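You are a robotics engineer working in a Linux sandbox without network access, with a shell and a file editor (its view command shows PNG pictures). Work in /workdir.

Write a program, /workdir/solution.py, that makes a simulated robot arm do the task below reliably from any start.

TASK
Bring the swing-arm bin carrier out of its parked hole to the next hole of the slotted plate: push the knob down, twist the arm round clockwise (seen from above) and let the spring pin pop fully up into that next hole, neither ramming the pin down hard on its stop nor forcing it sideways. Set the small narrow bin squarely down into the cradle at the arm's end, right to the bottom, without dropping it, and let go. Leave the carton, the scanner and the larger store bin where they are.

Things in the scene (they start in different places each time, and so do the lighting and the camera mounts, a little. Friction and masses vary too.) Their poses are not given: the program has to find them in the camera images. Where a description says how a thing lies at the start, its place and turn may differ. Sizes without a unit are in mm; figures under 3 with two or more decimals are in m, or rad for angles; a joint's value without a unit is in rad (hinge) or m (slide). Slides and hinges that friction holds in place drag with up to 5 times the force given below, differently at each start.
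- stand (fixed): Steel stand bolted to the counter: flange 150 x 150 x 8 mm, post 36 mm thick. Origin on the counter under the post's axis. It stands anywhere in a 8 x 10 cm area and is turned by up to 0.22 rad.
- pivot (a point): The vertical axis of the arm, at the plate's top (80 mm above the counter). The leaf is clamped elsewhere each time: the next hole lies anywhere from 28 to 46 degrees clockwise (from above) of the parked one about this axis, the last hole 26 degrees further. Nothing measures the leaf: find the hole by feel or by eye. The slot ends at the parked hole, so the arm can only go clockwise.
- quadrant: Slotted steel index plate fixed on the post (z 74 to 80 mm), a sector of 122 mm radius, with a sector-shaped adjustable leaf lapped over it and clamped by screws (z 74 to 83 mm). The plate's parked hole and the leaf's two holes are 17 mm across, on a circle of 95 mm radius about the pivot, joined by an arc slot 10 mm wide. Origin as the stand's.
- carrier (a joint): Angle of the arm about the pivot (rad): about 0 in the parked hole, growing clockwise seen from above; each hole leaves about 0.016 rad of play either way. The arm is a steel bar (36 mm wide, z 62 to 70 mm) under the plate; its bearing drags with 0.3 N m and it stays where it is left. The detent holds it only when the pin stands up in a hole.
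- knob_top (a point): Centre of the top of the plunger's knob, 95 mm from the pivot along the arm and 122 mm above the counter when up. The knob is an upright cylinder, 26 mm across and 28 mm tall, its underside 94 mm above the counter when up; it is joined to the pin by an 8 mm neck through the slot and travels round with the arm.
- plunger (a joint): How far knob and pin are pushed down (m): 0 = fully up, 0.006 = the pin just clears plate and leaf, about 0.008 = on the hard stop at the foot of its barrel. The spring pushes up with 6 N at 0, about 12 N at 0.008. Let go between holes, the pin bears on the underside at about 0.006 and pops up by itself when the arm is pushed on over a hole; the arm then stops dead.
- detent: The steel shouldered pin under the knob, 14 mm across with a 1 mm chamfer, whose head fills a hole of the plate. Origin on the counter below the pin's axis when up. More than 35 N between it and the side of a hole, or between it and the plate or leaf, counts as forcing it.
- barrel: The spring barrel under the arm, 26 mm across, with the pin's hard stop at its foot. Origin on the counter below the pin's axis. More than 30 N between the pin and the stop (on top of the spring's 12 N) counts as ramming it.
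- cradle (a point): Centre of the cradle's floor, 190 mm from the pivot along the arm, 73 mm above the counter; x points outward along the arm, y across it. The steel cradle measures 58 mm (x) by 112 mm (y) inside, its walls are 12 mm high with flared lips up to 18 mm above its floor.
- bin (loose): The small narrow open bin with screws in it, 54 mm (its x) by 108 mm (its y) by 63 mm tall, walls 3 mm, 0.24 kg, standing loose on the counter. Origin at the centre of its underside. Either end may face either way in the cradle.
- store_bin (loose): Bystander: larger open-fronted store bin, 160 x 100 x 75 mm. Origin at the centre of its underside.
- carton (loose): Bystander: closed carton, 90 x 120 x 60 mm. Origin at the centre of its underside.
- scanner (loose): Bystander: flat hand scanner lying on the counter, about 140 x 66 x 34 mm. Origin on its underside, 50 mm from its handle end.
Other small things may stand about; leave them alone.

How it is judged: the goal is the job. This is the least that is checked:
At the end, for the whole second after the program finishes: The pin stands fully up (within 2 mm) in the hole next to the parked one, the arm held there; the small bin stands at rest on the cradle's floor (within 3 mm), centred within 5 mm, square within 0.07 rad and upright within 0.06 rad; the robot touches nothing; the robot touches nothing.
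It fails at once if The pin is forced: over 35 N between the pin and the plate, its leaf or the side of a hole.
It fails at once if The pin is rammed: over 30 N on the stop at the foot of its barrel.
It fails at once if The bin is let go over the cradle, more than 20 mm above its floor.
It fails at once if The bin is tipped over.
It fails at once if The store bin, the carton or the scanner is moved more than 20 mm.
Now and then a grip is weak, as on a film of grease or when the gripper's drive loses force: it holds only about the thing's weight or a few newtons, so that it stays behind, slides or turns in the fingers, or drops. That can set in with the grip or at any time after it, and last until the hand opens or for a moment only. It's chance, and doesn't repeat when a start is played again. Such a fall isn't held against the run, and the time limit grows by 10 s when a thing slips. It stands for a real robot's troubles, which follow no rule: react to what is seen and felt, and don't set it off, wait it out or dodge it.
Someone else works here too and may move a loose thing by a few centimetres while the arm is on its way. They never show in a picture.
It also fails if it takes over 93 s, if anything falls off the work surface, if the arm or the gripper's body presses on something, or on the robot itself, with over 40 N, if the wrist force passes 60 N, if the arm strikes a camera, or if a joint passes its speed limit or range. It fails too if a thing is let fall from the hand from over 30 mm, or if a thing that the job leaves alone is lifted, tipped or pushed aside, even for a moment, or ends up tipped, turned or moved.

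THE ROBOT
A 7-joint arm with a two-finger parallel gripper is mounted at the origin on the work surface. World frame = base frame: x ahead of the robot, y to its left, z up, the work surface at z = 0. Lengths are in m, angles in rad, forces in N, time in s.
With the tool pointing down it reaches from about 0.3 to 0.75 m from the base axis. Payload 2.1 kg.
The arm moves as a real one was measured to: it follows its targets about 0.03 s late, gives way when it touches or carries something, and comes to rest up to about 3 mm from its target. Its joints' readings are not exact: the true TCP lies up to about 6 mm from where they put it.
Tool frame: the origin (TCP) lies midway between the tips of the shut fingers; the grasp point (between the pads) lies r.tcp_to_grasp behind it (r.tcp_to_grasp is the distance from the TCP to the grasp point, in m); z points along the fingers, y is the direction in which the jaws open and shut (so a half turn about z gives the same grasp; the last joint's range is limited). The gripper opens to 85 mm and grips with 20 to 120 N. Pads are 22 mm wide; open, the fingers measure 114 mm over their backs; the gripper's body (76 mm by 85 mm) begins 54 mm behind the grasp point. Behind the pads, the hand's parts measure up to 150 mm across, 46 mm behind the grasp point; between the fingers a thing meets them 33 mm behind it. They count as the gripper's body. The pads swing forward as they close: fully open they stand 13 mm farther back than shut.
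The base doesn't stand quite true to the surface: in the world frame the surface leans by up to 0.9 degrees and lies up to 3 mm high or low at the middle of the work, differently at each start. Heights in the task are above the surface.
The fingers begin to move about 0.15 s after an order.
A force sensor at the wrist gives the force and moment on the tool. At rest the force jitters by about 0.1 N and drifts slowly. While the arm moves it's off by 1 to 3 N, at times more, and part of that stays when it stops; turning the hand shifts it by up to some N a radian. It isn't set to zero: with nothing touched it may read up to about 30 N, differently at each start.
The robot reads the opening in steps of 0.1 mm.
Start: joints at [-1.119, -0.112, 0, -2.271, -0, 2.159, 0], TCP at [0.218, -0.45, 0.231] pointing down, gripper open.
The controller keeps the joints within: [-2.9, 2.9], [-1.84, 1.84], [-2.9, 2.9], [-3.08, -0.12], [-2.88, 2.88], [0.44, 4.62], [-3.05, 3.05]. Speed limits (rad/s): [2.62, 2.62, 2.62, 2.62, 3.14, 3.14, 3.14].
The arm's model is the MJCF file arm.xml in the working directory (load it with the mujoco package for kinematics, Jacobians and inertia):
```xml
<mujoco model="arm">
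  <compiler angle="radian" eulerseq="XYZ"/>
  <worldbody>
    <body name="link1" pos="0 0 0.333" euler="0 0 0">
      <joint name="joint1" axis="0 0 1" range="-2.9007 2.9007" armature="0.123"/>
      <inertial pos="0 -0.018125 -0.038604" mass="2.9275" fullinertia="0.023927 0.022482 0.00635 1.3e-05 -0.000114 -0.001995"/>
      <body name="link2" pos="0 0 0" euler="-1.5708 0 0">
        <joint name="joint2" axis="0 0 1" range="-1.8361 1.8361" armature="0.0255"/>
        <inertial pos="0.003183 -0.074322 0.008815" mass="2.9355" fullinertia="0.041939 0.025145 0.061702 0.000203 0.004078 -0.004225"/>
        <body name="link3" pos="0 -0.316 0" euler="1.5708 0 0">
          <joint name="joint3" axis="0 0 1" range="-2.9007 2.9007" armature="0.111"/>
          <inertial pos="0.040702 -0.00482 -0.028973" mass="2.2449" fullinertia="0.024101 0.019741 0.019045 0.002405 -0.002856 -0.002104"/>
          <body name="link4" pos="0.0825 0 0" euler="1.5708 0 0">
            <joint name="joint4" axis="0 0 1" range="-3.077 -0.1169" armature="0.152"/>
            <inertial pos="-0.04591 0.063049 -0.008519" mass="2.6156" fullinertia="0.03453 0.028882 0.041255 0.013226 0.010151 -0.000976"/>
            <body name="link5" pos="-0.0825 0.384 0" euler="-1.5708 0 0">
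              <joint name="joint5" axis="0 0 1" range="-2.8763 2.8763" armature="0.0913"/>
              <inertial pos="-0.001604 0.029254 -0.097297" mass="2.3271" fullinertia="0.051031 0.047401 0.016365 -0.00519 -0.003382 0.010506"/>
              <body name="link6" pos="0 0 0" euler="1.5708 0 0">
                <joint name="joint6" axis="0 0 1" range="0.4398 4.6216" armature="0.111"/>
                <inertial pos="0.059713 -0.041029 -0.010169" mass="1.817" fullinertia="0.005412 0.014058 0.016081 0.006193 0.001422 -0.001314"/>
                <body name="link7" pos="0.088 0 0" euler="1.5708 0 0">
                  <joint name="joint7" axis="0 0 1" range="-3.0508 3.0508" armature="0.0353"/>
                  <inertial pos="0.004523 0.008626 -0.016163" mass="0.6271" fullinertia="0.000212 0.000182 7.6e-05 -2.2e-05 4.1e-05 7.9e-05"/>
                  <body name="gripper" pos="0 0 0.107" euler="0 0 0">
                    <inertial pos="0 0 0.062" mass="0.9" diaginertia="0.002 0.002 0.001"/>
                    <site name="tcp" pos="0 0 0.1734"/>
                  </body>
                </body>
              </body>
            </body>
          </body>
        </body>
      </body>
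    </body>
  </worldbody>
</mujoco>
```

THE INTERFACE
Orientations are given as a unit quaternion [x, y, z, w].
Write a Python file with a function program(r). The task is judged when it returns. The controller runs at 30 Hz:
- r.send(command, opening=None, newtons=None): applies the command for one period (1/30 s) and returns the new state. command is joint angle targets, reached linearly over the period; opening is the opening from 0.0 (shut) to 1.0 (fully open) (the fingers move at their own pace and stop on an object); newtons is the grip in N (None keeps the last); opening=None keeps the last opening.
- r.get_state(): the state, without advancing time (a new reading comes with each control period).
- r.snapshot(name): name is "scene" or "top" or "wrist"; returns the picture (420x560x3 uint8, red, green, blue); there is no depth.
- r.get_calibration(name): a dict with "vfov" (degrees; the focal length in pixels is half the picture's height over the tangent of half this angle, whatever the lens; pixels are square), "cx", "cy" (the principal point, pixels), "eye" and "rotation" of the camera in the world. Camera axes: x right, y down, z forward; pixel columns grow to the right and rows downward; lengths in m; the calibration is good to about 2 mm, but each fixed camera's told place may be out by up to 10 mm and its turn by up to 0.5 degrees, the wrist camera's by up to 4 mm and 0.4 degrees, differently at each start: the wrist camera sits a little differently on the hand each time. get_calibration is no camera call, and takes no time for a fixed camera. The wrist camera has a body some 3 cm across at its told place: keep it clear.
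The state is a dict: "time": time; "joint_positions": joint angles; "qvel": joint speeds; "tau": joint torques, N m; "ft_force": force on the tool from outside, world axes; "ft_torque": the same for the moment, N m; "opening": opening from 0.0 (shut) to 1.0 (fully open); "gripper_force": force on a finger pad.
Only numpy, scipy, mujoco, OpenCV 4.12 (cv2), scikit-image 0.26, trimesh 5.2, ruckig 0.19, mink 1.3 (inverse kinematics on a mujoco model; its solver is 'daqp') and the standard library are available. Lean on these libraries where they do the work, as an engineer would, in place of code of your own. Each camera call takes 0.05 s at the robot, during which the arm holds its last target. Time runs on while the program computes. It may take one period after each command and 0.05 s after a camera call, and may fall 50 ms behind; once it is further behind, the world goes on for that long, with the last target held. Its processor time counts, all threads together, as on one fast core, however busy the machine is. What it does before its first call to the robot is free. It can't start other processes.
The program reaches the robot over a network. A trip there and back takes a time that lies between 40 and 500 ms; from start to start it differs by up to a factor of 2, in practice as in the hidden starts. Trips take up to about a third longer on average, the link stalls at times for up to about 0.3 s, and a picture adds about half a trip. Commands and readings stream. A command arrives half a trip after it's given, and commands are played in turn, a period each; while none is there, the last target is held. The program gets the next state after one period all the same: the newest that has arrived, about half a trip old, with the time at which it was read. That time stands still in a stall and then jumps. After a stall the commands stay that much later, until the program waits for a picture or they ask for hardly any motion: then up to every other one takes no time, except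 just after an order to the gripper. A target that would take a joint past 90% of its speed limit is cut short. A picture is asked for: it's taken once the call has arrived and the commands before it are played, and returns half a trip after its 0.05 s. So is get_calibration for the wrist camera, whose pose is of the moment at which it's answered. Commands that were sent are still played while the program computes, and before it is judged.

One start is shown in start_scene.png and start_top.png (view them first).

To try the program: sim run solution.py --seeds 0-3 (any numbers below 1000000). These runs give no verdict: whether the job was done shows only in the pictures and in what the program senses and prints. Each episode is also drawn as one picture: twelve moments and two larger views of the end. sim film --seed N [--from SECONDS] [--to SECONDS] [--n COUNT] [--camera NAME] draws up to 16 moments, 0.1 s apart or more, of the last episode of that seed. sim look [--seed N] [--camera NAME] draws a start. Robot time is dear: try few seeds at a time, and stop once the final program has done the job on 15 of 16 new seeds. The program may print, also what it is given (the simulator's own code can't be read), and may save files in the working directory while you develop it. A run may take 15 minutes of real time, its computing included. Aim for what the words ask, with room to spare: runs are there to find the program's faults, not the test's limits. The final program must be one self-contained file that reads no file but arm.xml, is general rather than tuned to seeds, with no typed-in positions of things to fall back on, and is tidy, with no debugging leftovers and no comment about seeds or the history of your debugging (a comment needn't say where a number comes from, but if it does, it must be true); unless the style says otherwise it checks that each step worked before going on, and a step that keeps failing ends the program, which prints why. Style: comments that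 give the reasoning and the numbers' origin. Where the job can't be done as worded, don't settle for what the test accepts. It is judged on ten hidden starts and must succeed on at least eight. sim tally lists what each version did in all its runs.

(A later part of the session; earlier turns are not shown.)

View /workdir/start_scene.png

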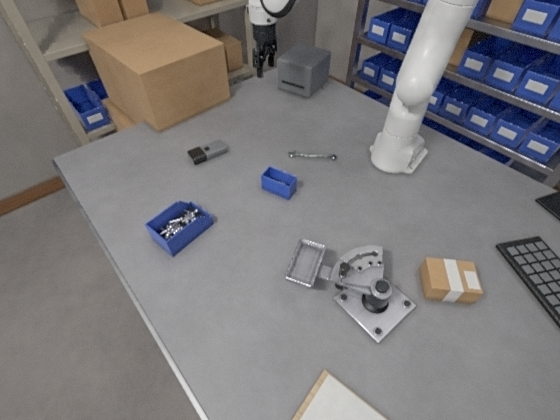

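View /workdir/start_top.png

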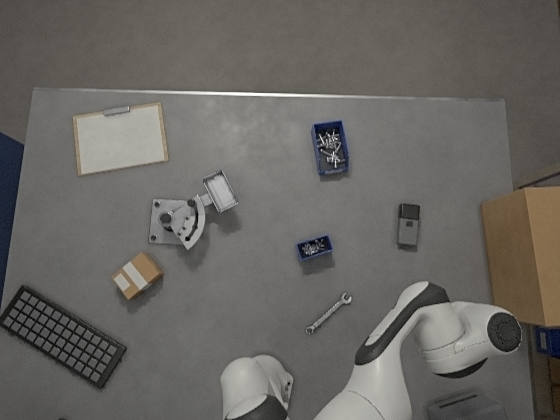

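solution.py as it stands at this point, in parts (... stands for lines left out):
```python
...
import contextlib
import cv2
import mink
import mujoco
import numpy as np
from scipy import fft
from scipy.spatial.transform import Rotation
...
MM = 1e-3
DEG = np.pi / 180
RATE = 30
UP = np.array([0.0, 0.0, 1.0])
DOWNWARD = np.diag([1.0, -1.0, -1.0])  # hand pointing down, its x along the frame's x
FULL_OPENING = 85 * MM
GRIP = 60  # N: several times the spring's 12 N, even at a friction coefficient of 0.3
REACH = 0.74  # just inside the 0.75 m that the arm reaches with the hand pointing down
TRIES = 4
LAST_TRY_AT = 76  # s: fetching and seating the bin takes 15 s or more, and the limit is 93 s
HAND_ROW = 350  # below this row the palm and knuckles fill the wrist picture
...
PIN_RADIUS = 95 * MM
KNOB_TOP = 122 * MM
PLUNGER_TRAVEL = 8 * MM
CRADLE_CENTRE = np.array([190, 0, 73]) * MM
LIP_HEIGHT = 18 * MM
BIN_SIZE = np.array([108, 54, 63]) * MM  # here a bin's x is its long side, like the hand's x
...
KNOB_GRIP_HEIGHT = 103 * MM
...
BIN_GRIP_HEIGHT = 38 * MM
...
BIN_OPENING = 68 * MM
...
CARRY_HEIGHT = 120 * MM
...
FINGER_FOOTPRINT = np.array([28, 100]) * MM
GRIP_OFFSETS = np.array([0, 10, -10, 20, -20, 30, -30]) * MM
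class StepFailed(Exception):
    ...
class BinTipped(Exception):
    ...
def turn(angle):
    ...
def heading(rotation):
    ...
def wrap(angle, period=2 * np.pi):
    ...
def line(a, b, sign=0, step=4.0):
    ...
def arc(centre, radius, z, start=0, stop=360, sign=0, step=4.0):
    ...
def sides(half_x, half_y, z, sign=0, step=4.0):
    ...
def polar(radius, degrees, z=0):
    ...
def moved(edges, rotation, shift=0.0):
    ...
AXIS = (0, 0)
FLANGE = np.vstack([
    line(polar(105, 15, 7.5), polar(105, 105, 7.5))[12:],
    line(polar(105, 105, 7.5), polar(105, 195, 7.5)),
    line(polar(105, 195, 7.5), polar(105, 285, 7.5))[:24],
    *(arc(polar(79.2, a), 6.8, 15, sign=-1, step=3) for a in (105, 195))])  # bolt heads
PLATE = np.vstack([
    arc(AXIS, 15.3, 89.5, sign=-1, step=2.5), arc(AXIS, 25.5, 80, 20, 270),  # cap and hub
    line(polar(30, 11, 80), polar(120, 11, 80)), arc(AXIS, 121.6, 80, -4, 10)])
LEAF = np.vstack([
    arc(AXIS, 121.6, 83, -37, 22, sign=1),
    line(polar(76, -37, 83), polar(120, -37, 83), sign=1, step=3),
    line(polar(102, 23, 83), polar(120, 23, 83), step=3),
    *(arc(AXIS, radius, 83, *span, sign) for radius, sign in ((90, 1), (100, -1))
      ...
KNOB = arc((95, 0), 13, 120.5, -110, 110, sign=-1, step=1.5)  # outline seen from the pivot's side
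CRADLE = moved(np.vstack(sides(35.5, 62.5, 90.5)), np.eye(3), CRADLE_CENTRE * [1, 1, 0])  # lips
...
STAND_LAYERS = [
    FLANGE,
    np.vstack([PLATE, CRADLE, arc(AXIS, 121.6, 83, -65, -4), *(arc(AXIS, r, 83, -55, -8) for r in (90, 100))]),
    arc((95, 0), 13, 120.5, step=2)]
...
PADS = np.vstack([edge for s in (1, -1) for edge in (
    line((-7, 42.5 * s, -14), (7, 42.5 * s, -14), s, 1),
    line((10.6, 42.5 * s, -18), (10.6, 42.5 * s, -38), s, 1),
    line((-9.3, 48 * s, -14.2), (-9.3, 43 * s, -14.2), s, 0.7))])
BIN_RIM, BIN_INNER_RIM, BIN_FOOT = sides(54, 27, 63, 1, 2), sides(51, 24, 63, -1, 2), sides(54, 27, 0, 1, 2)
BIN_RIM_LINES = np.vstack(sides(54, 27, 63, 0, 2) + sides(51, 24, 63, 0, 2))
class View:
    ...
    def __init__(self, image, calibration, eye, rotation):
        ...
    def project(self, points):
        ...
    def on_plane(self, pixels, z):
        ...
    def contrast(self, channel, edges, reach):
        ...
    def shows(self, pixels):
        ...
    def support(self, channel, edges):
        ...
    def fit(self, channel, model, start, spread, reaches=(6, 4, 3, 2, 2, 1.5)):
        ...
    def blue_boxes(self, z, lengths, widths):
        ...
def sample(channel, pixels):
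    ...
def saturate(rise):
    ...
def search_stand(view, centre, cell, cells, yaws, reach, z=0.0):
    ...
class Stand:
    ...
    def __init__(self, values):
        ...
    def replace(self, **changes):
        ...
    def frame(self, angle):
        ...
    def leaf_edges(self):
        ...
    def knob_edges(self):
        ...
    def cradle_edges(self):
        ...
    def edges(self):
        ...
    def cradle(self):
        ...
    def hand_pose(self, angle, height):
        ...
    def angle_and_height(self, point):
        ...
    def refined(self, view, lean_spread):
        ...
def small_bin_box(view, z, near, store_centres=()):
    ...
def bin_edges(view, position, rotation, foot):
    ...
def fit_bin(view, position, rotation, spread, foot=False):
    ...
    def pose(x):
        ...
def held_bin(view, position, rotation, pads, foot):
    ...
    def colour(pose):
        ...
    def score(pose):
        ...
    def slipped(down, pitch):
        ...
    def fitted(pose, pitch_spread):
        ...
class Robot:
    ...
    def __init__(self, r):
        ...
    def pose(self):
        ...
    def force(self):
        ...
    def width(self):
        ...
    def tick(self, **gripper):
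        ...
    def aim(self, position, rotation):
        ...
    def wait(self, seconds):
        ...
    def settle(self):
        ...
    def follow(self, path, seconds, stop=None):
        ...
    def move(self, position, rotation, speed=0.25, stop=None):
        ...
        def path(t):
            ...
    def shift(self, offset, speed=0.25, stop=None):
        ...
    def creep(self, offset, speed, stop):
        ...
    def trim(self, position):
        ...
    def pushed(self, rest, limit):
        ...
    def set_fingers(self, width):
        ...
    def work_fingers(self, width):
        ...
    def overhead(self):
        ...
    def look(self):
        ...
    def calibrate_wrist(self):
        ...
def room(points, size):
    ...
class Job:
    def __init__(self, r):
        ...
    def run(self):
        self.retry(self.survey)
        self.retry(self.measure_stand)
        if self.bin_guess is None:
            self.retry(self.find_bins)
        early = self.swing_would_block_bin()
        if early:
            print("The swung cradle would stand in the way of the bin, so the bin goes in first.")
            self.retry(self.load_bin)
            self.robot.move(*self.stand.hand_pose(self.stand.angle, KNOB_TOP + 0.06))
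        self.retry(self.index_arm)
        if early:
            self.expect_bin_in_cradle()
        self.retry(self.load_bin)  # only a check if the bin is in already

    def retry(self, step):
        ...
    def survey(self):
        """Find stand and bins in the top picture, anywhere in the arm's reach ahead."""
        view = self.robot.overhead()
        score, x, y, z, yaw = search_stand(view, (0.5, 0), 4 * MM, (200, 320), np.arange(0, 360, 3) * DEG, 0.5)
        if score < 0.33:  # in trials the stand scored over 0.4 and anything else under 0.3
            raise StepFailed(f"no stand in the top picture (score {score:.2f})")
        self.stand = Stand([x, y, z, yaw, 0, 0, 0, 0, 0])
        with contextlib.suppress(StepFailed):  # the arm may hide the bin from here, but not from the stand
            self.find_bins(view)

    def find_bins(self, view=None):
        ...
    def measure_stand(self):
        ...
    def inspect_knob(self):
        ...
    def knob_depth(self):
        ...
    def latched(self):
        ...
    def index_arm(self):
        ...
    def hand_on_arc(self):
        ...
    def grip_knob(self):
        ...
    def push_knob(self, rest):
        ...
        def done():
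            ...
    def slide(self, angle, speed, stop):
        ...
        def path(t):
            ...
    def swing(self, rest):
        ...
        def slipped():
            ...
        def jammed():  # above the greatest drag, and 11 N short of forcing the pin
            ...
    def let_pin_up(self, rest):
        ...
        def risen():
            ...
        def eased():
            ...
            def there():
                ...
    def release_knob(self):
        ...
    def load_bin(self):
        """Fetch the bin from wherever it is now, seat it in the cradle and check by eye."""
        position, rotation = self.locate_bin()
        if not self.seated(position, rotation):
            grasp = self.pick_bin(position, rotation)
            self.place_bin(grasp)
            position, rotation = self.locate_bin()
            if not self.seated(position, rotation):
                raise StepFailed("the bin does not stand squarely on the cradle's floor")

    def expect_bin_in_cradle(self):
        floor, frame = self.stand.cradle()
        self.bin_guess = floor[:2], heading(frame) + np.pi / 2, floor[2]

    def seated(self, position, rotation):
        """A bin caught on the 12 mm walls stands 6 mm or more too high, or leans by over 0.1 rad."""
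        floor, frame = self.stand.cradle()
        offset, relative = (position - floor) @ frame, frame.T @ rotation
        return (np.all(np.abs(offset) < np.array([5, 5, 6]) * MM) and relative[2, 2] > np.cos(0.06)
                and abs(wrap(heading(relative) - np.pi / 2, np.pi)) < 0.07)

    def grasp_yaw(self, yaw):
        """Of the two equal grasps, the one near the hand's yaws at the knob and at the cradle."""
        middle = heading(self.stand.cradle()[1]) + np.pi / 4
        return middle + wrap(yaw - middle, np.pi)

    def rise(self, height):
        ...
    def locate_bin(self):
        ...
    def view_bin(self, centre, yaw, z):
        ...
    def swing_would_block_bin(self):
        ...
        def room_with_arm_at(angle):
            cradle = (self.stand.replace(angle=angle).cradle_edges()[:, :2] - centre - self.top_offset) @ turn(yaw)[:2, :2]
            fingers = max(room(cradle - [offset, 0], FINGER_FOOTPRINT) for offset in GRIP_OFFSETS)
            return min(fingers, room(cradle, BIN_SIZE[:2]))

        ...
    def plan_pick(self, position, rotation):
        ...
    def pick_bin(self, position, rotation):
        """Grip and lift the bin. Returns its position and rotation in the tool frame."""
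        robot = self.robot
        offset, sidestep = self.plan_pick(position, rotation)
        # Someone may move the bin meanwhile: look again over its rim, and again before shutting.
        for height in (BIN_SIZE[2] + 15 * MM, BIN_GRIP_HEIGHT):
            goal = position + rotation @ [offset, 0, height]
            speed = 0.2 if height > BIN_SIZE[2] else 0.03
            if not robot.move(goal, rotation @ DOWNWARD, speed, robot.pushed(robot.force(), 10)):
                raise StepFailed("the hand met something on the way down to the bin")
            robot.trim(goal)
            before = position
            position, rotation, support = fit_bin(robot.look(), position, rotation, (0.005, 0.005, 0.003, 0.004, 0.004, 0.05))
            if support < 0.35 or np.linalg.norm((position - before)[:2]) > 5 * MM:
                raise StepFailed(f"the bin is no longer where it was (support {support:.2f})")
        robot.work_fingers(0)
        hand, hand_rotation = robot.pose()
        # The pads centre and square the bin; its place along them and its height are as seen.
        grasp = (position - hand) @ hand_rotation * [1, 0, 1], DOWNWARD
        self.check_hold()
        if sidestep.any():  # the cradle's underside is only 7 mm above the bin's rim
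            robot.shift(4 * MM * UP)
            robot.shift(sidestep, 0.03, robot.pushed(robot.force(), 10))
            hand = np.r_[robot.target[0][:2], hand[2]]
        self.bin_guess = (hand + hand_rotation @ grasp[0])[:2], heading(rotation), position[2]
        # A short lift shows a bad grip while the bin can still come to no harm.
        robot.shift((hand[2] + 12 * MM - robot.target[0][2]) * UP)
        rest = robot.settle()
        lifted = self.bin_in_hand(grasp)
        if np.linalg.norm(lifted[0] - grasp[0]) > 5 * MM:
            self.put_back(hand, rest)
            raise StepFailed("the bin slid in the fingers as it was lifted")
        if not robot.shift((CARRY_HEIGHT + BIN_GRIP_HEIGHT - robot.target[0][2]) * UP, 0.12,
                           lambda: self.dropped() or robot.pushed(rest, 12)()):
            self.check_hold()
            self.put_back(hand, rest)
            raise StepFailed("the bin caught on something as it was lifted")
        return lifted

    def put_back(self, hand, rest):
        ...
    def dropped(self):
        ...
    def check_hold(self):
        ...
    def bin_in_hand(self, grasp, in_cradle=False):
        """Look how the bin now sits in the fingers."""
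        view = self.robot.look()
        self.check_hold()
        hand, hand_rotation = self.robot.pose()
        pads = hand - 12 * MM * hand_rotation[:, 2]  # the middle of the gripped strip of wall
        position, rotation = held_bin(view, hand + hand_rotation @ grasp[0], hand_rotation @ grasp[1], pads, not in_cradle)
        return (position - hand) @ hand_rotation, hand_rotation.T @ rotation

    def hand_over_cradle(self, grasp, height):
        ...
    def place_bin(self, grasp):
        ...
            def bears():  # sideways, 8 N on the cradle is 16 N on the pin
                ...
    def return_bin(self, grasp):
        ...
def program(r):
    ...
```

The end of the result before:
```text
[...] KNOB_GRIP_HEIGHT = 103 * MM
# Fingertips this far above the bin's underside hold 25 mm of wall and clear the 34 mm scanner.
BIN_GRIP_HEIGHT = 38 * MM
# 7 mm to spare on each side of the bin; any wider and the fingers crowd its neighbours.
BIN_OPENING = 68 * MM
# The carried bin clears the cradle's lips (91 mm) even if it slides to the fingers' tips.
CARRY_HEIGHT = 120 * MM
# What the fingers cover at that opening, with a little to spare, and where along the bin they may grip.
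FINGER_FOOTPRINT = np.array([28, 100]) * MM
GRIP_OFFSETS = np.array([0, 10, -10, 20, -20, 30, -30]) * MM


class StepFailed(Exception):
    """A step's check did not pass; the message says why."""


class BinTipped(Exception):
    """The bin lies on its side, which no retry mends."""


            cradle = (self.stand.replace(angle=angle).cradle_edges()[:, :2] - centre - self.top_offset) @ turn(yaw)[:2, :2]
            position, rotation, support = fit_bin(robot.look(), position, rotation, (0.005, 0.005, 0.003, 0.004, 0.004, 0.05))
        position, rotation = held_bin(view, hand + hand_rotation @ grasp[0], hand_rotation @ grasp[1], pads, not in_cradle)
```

```bash
cd /workdir && python - <<'E'
s=open('solution.py').read()
def rep(a,b):
    global s
    assert s.count(a)==1,a
    s=s.replace(a,b)
rep('''            cradle = (self.stand.replace(angle=angle).cradle_edges()[:, :2] - centre - self.top_offset) @ turn(yaw)[:2, :2]
''','''            lips = self.stand.replace(angle=angle).cradle_edges()[:, :2]
            cradle = (lips - centre - self.top_offset) @ turn(yaw)[:2, :2]
''')
rep('''fit_bin(robot.look(), position, rotation, (0.005, 0.005, 0.003, 0.004, 0.004, 0.05))''','''fit_bin(robot.look(), position, rotation,
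                                                  (0.005, 0.005, 0.003, 0.004, 0.004, 0.05))''')
rep('''hand_rotation @ grasp[1], pads, not in_cradle)''','''hand_rotation @ grasp[1],
                                      pads, foot=not in_cradle)''')
rep('''        with contextlib.suppress(StepFailed):  # the arm may hide the bin from here, but not from the stand
''','''        # If the arm hides the bin now, it is looked for again once the hand is over the stand.
        with contextlib.suppress(StepFailed):
''')
rep('''                raise StepFailed("the bin does not stand squarely on the cradle's floor")
''','''                raise StepFailed("the bin does not stand squarely on the cradle's floor")
        offset, lean, skew = self.bin_error(position, rotation)
        print(f"The bin is in: {np.hypot(*offset[:2]) / MM:.1f} mm off centre, {offset[2] / MM:+.1f} mm in height, "
              f"lean {lean:.3f} rad, skew {skew:.3f} rad.")
''')
a=s.index('    def seated');b=s.index('    def grasp_yaw')
s=s[:a]+'''    def bin_error(self, position, rotation):
        """The bin's offset from the middle of the cradle's floor, its lean and its skew."""
        floor, frame = self.stand.cradle()
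        relative = frame.T @ rotation
        skew = abs(wrap(heading(relative) - np.pi / 2, np.pi))
        return (position - floor) @ frame, np.arccos(min(1, relative[2, 2])), skew

    def seated(self, position, rotation):
        """A bin caught on the 12 mm walls stands 6 mm or more too high, or leans by over 0.1 rad."""
        offset, lean, skew = self.bin_error(position, rotation)
        return np.all(np.abs(offset) < np.array([5, 5, 6]) * MM) and lean < 0.06 and skew < 0.07

'''+s[b:]
rep('''        self.retry(self.index_arm)
''','''        self.retry(self.index_arm)
        print(f"The pin is up: hole at {self.stand.hole / DEG:.1f} degrees, arm at {self.stand.angle / DEG:.1f}, "
              f"knob depth {self.knob_depth() / MM:+.1f} mm.")
''')
open('solution.py','w').write(s)
E
awk 'length>120' solution.py; sim run solution.py --seeds 100-107
```

```text
seed 100: ran (38.15 s, 0.53 s of it while the program computed)
  peaks (forces smoothed over 0.04 s; joint_speed as a share of its limit): {'wrist_N': 17.6, 'joint_speed': 0.63}
  printed:
    The pin is up: hole at 46.3 degrees, arm at 46.0, knob depth +0.3 mm.
    The bin is in: 0.8 mm off centre, +0.7 mm in height, lean 0.007 rad, skew 0.003 rad.
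    Done: the pin is up in the next hole and the bin stands in the cradle.
seed 101: ran (42.43 s, 0.54 s of it while the program computed)
  peaks (forces smoothed over 0.04 s; joint_speed as a share of its limit): {'wrist_N': 19.9, 'joint_speed': 0.54}
  printed:
    The pin is up: hole at 34.4 degrees, arm at 34.3, knob depth +0.1 mm.
    The bin is in: 0.4 mm off centre, +0.2 mm in height, lean 0.011 rad, skew 0.001 rad.
    Done: the pin is up in the next hole and the bin stands in the cradle.
seed 102: ran (40.17 s, 0.54 s of it while the program computed)
  peaks (forces smoothed over 0.04 s; joint_speed as a share of its limit): {'wrist_N': 18.36, 'joint_speed': 0.42}; upsets: ['bin was moved 26 mm at 21.3 s']
  printed:
    The pin is up: hole at 41.1 degrees, arm at 41.2, knob depth +0.7 mm.
    The bin is in: 0.5 mm off centre, -0.3 mm in height, lean 0.016 rad, skew 0.004 rad.
    Done: the pin is up in the next hole and the bin stands in the cradle.
seed 103: ran (41.08 s, 0.53 s of it while the program computed)
  peaks (forces smoothed over 0.04 s; joint_speed as a share of its limit): {'wrist_N': 18.5, 'joint_speed': 0.46}; upsets: ['bin was moved 18 mm at 1.9 s']
  printed:
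    The pin is up: hole at 44.3 degrees, arm at 44.0, knob depth +0.1 mm.
    The bin is in: 0.5 mm off centre, +1.1 mm in height, lean 0.018 rad, skew 0.002 rad.
    Done: the pin is up in the next hole and the bin stands in the cradle.
seed 104: ran (40.88 s, 0.53 s of it while the program computed)
  peaks (forces smoothed over 0.04 s; joint_speed as a share of its limit): {'wrist_N': 19.12, 'joint_speed': 0.43}
  printed:
    The pin is up: hole at 35.9 degrees, arm at 35.8, knob depth +0.5 mm.
    The bin is in: 1.6 mm off centre, +1.5 mm in height, lean 0.012 rad, skew 0.004 rad.
    Done: the pin is up in the next hole and the bin stands in the cradle.
seed 105: ran (43.68 s, 0.53 s of it while the program computed)
  peaks (forces smoothed over 0.04 s; joint_speed as a share of its limit): {'wrist_N': 19.15, 'joint_speed': 0.47}; upsets: ['bin was moved 29 mm at 23.1 s']
  printed:
    The pin is up: hole at 36.1 degrees, arm at 35.8, knob depth -0.3 mm.
    The bin is in: 1.0 mm off centre, +1.0 mm in height, lean 0.007 rad, skew 0.002 rad.
    Done: the pin is up in the next hole and the bin stands in the cradle.
seed 106: ran (42.13 s, 0.54 s of it while the program computed)
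  peaks (forces smoothed over 0.04 s; joint_speed as a share of its limit): {'wrist_N': 18.2, 'joint_speed': 0.56}
  printed:
    The pin is up: hole at 45.6 degrees, arm at 45.6, knob depth -0.3 mm.
    The bin is in: 0.4 mm off centre, +0.8 mm in height, lean 0.013 rad, skew 0.000 rad.
    Done: the pin is up in the next hole and the bin stands in the cradle.
seed 107: ran (40.21 s, 0.54 s of it while the program computed)
  peaks (forces smoothed over 0.04 s; joint_speed as a share of its limit): {'wrist_N': 18.97, 'joint_speed': 0.53}
  printed:
    The pin is up: hole at 37.8 degrees, arm at 37.7, knob depth -0.0 mm.
    The bin is in: 1.2 mm off centre, +3.0 mm in height, lean 0.015 rad, skew 0.003 rad.
    Done: the pin is up in the next hole and the bin stands in the cradle.
seed 100 drawn, picture: /workdir/pics/film_62_100.png
seed 101 drawn, picture: /workdir/pics/film_62_101.png
seed 102 drawn, picture: /workdir/pics/film_62_102.png
seed 103 drawn, picture: /workdir/pics/film_62_103.png
seed 104 drawn, picture: /workdir/pics/film_62_104.png
seed 105 drawn, picture: /workdir/pics/film_62_105.png
seed 106 drawn, picture: /workdir/pics/film_62_106.png
seed 107 drawn, picture: /workdir/pics/film_62_107.png
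8 run
```

```bash
cd /workdir && sim run solution.py --seeds 108-115
```

```text
seed 108: ran (38.49 s, 0.55 s of it while the program computed)
  peaks (forces smoothed over 0.04 s; joint_speed as a share of its limit): {'wrist_N': 17.8, 'joint_speed': 0.54}; upsets: ['bin was moved 27 mm at 2.3 s']
  printed:
    The pin is up: hole at 33.5 degrees, arm at 33.2, knob depth -0.5 mm.
    The bin is in: 0.7 mm off centre, +1.1 mm in height, lean 0.014 rad, skew 0.001 rad.
    Done: the pin is up in the next hole and the bin stands in the cradle.
seed 109: ran (42.98 s, 0.55 s of it while the program computed)
  peaks (forces smoothed over 0.04 s; joint_speed as a share of its limit): {'wrist_N': 18.4, 'joint_speed': 0.6}
  printed:
    The pin is up: hole at 39.5 degrees, arm at 39.4, knob depth +0.2 mm.
    The bin is in: 0.7 mm off centre, +1.1 mm in height, lean 0.005 rad, skew 0.001 rad.
    Done: the pin is up in the next hole and the bin stands in the cradle.
seed 110: ran (41.15 s, 0.56 s of it while the program computed)
  peaks (forces smoothed over 0.04 s; joint_speed as a share of its limit): {'wrist_N': 19.5, 'joint_speed': 0.39}
  printed:
    The pin is up: hole at 33.3 degrees, arm at 33.2, knob depth +0.9 mm.
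    The bin is in: 1.1 mm off centre, -0.0 mm in height, lean 0.011 rad, skew 0.003 rad.
    Done: the pin is up in the next hole and the bin stands in the cradle.
seed 111: ran (41.11 s, 0.54 s of it while the program computed)
  peaks (forces smoothed over 0.04 s; joint_speed as a share of its limit): {'wrist_N': 18.83, 'joint_speed': 0.57}
  printed:
    The pin is up: hole at 42.8 degrees, arm at 42.8, knob depth +0.5 mm.
    The bin is in: 1.0 mm off centre, +1.5 mm in height, lean 0.003 rad, skew 0.001 rad.
    Done: the pin is up in the next hole and the bin stands in the cradle.
seed 112: ran (42.15 s, 0.53 s of it while the program computed)
  peaks (forces smoothed over 0.04 s; joint_speed as a share of its limit): {'wrist_N': 19.22, 'joint_speed': 0.53}
  printed:
    The pin is up: hole at 30.2 degrees, arm at 29.7, knob depth -0.2 mm.
    The bin is in: 1.3 mm off centre, +1.0 mm in height, lean 0.006 rad, skew 0.003 rad.
    Done: the pin is up in the next hole and the bin stands in the cradle.
seed 113: ran (40.08 s, 0.53 s of it while the program computed)
  peaks (forces smoothed over 0.04 s; joint_speed as a share of its limit): {'wrist_N': 19.01, 'joint_speed': 0.46}
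  printed:
    The pin is up: hole at 37.5 degrees, arm at 37.2, knob depth -0.0 mm.
    The bin is in: 0.9 mm off centre, +2.1 mm in height, lean 0.021 rad, skew 0.000 rad.
    Done: the pin is up in the next hole and the bin stands in the cradle.
seed 114: ran (39.8 s, 0.57 s of it while the program computed)
  peaks (forces smoothed over 0.04 s; joint_speed as a share of its limit): {'wrist_N': 18.27, 'joint_speed': 0.36}
  printed:
    The pin is up: hole at 39.8 degrees, arm at 39.5, knob depth -0.1 mm.
    The bin is in: 1.2 mm off centre, +2.1 mm in height, lean 0.010 rad, skew 0.003 rad.
    Done: the pin is up in the next hole and the bin stands in the cradle.
seed 115: ran (42.23 s, 0.55 s of it while the program computed)
  peaks (forces smoothed over 0.04 s; joint_speed as a share of its limit): {'wrist_N': 18.14, 'joint_speed': 0.66}
  printed:
    The pin is up: hole at 29.5 degrees, arm at 29.5, knob depth -0.3 mm.
    The bin is in: 2.8 mm off centre, +2.6 mm in height, lean 0.027 rad, skew 0.001 rad.
    Done: the pin is up in the next hole and the bin stands in the cradle.
seed 108 drawn, picture: /workdir/pics/film_70_108.png
seed 109 drawn, picture: /workdir/pics/film_70_109.png
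seed 110 drawn, picture: /workdir/pics/film_70_110.png
seed 111 drawn, picture: /workdir/pics/film_70_111.png
seed 112 drawn, picture: /workdir/pics/film_70_112.png
seed 113 drawn, picture: /workdir/pics/film_70_113.png
seed 114 drawn, picture: /workdir/pics/film_70_114.png
seed 115 drawn, picture: /workdir/pics/film_70_115.png
8 run
```

```bash
cd /workdir && python - <<'E'
import cv2,numpy as np,glob
I=[]
for s in range(100,116):
    im=cv2.imread(glob.glob(f'pics/film_*_{s}.png')[0])[675:1000,130:600].copy();cv2.putText(im,str(s),(5,25),0,.8,(0,255,255),2);I.append(im)
cv2.imwrite('dev/m.png',np.vstack([np.hstack(I[k:k+4]) for k in range(0,16,4)]))
E
sim film --seed 115 --from 36 --to 42.2 --n 4 --camera scene; sim tally | tail -30
```

View /workdir/dev/m.png

View /workdir/pics/film_70_115.png

```text
picture: /workdir/pics/part_1_115.png
versions 1-3: 18 runs
version 4, dev/probe2.py: 16 runs, on seeds 0-15; peak wrist force 0 N, highest fall 0 mm, largest shift of a thing to be left alone 0 mm
version 5, dev/probe3.py: 1 runs, on seeds 2; peak wrist force 22 N, highest fall 0 mm, largest shift of a thing to be left alone 0 mm
version 6, dev/dbg.py: 1 runs, on seeds 2; peak wrist force 20 N, highest fall 0 mm, largest shift of a thing to be left alone 0 mm
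version 7, dev/dbg.py: 4 runs, on seeds 9-12; peak wrist force 24 N, highest fall 30 mm, largest shift of a thing to be left alone 0 mm
version 8, dev/dbg.py: 1 runs, on seeds 10; peak wrist force 19 N, highest fall 0 mm, largest shift of a thing to be left alone 0 mm
version 9, dev/dbg.py: 1 runs, on seeds 10; peak wrist force 19 N, highest fall 1 mm, largest shift of a thing to be left alone 0 mm
version 10, dev/dbg.py: 8 runs, on seeds 20-27; peak wrist force 19 N, highest fall 0 mm, largest shift of a thing to be left alone 0 mm
version 11, dev/dbg.py: 1 runs, on seeds 22; peak wrist force 17 N, highest fall 0 mm, largest shift of a thing to be left alone 0 mm
version 12, dev/dbg.py: 1 runs, on seeds 21; peak wrist force 28 N, highest fall 91 mm, largest shift of a thing to be left alone 0 mm
version 13, dev/dbg.py: 1 runs, on seeds 22; peak wrist force 18 N, highest fall 0 mm, largest shift of a thing to be left alone 0 mm
version 14, dev/dbg.py: 1 runs, on seeds 21; peak wrist force 19 N, highest fall 80 mm, largest shift of a thing to be left alone 0 mm
version 15, solution.py as it stands: 16 runs, on seeds 100-115; peak wrist force 20 N, highest fall 0 mm, largest shift of a thing to be left alone 0 mm
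```

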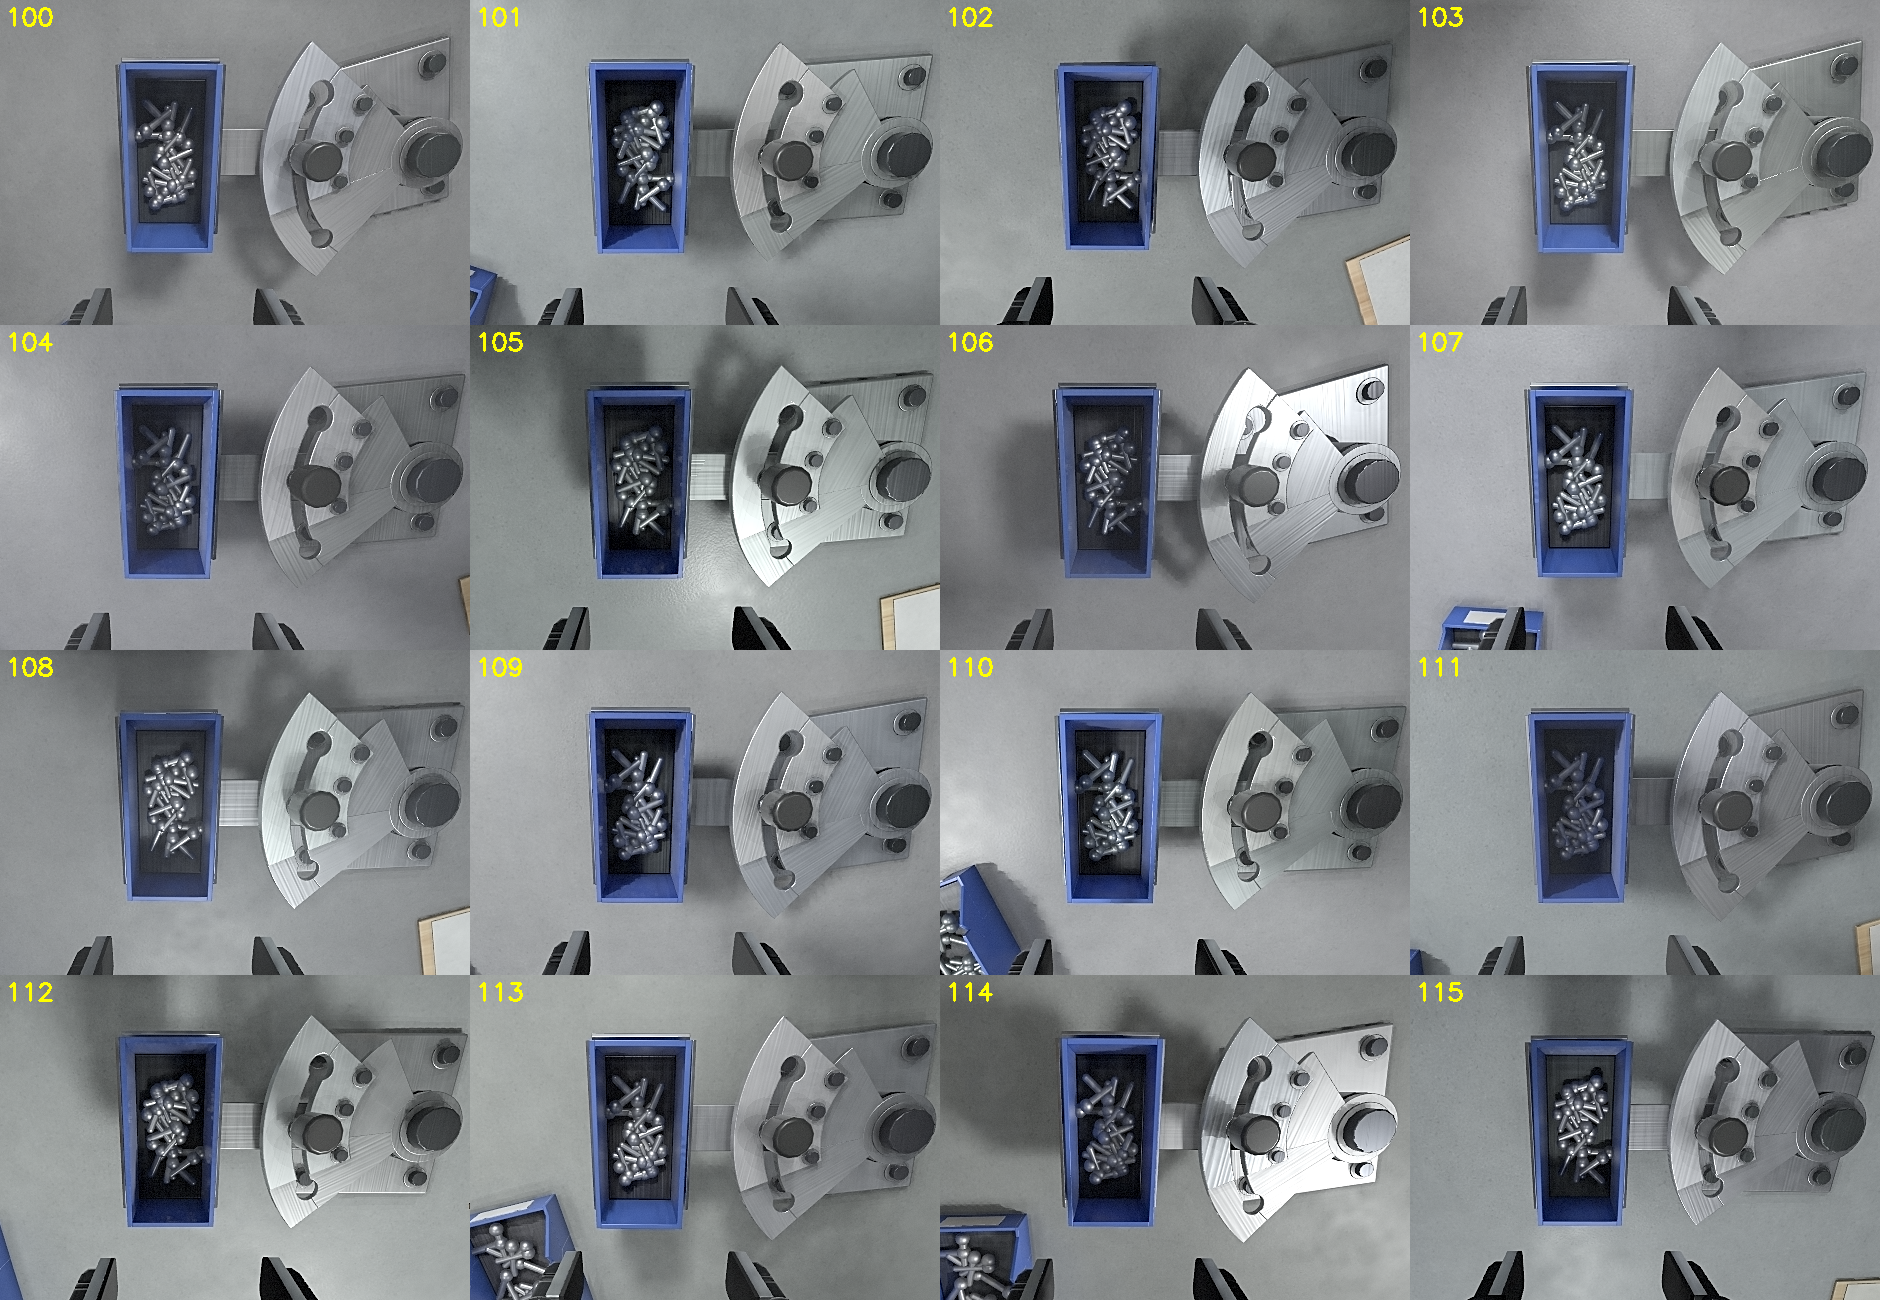

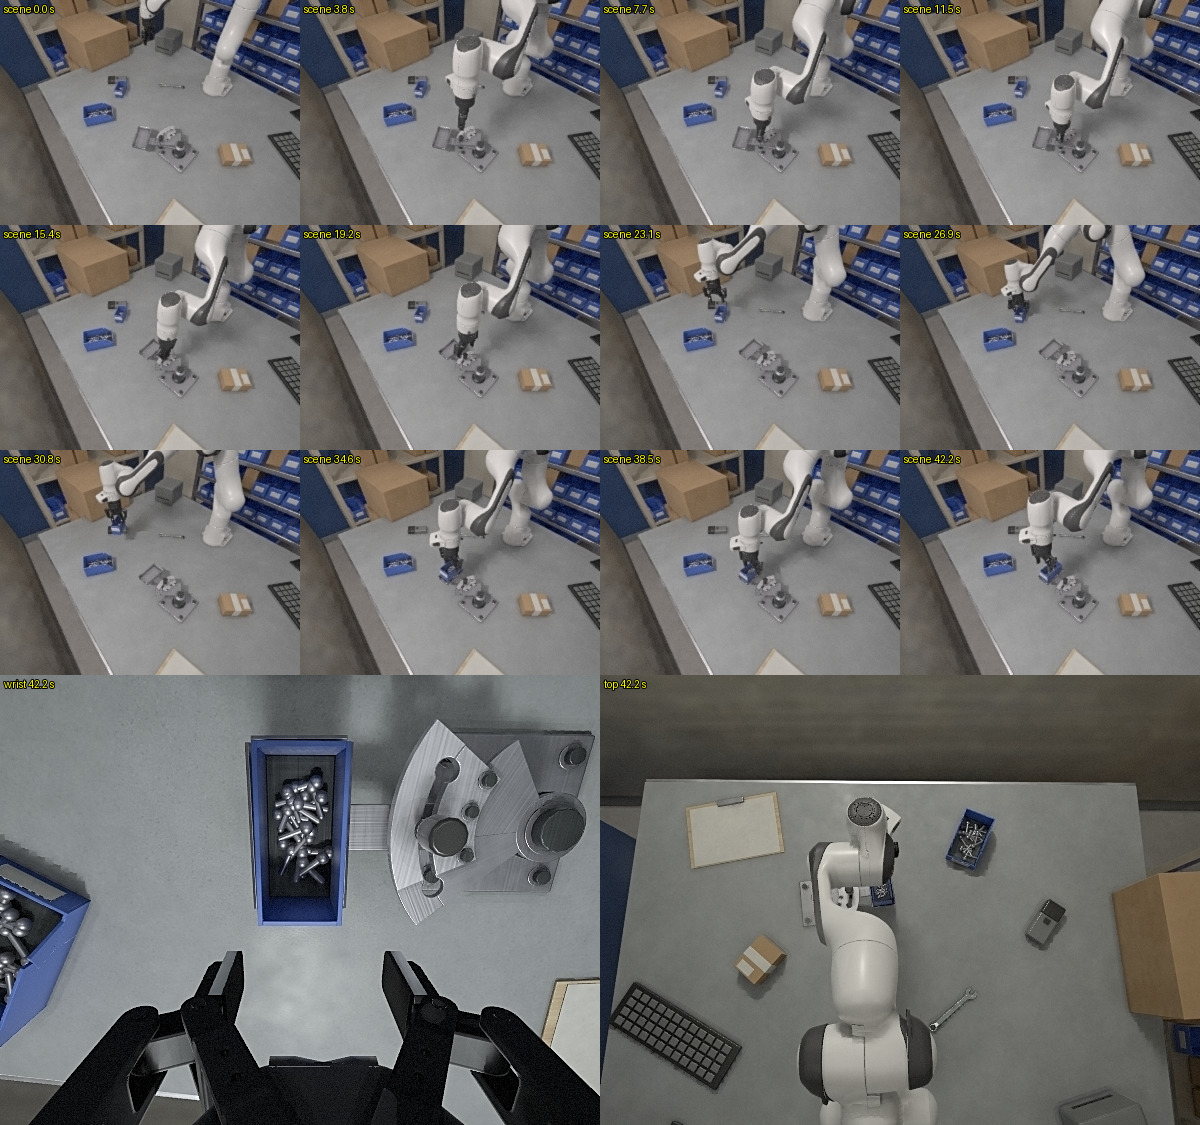

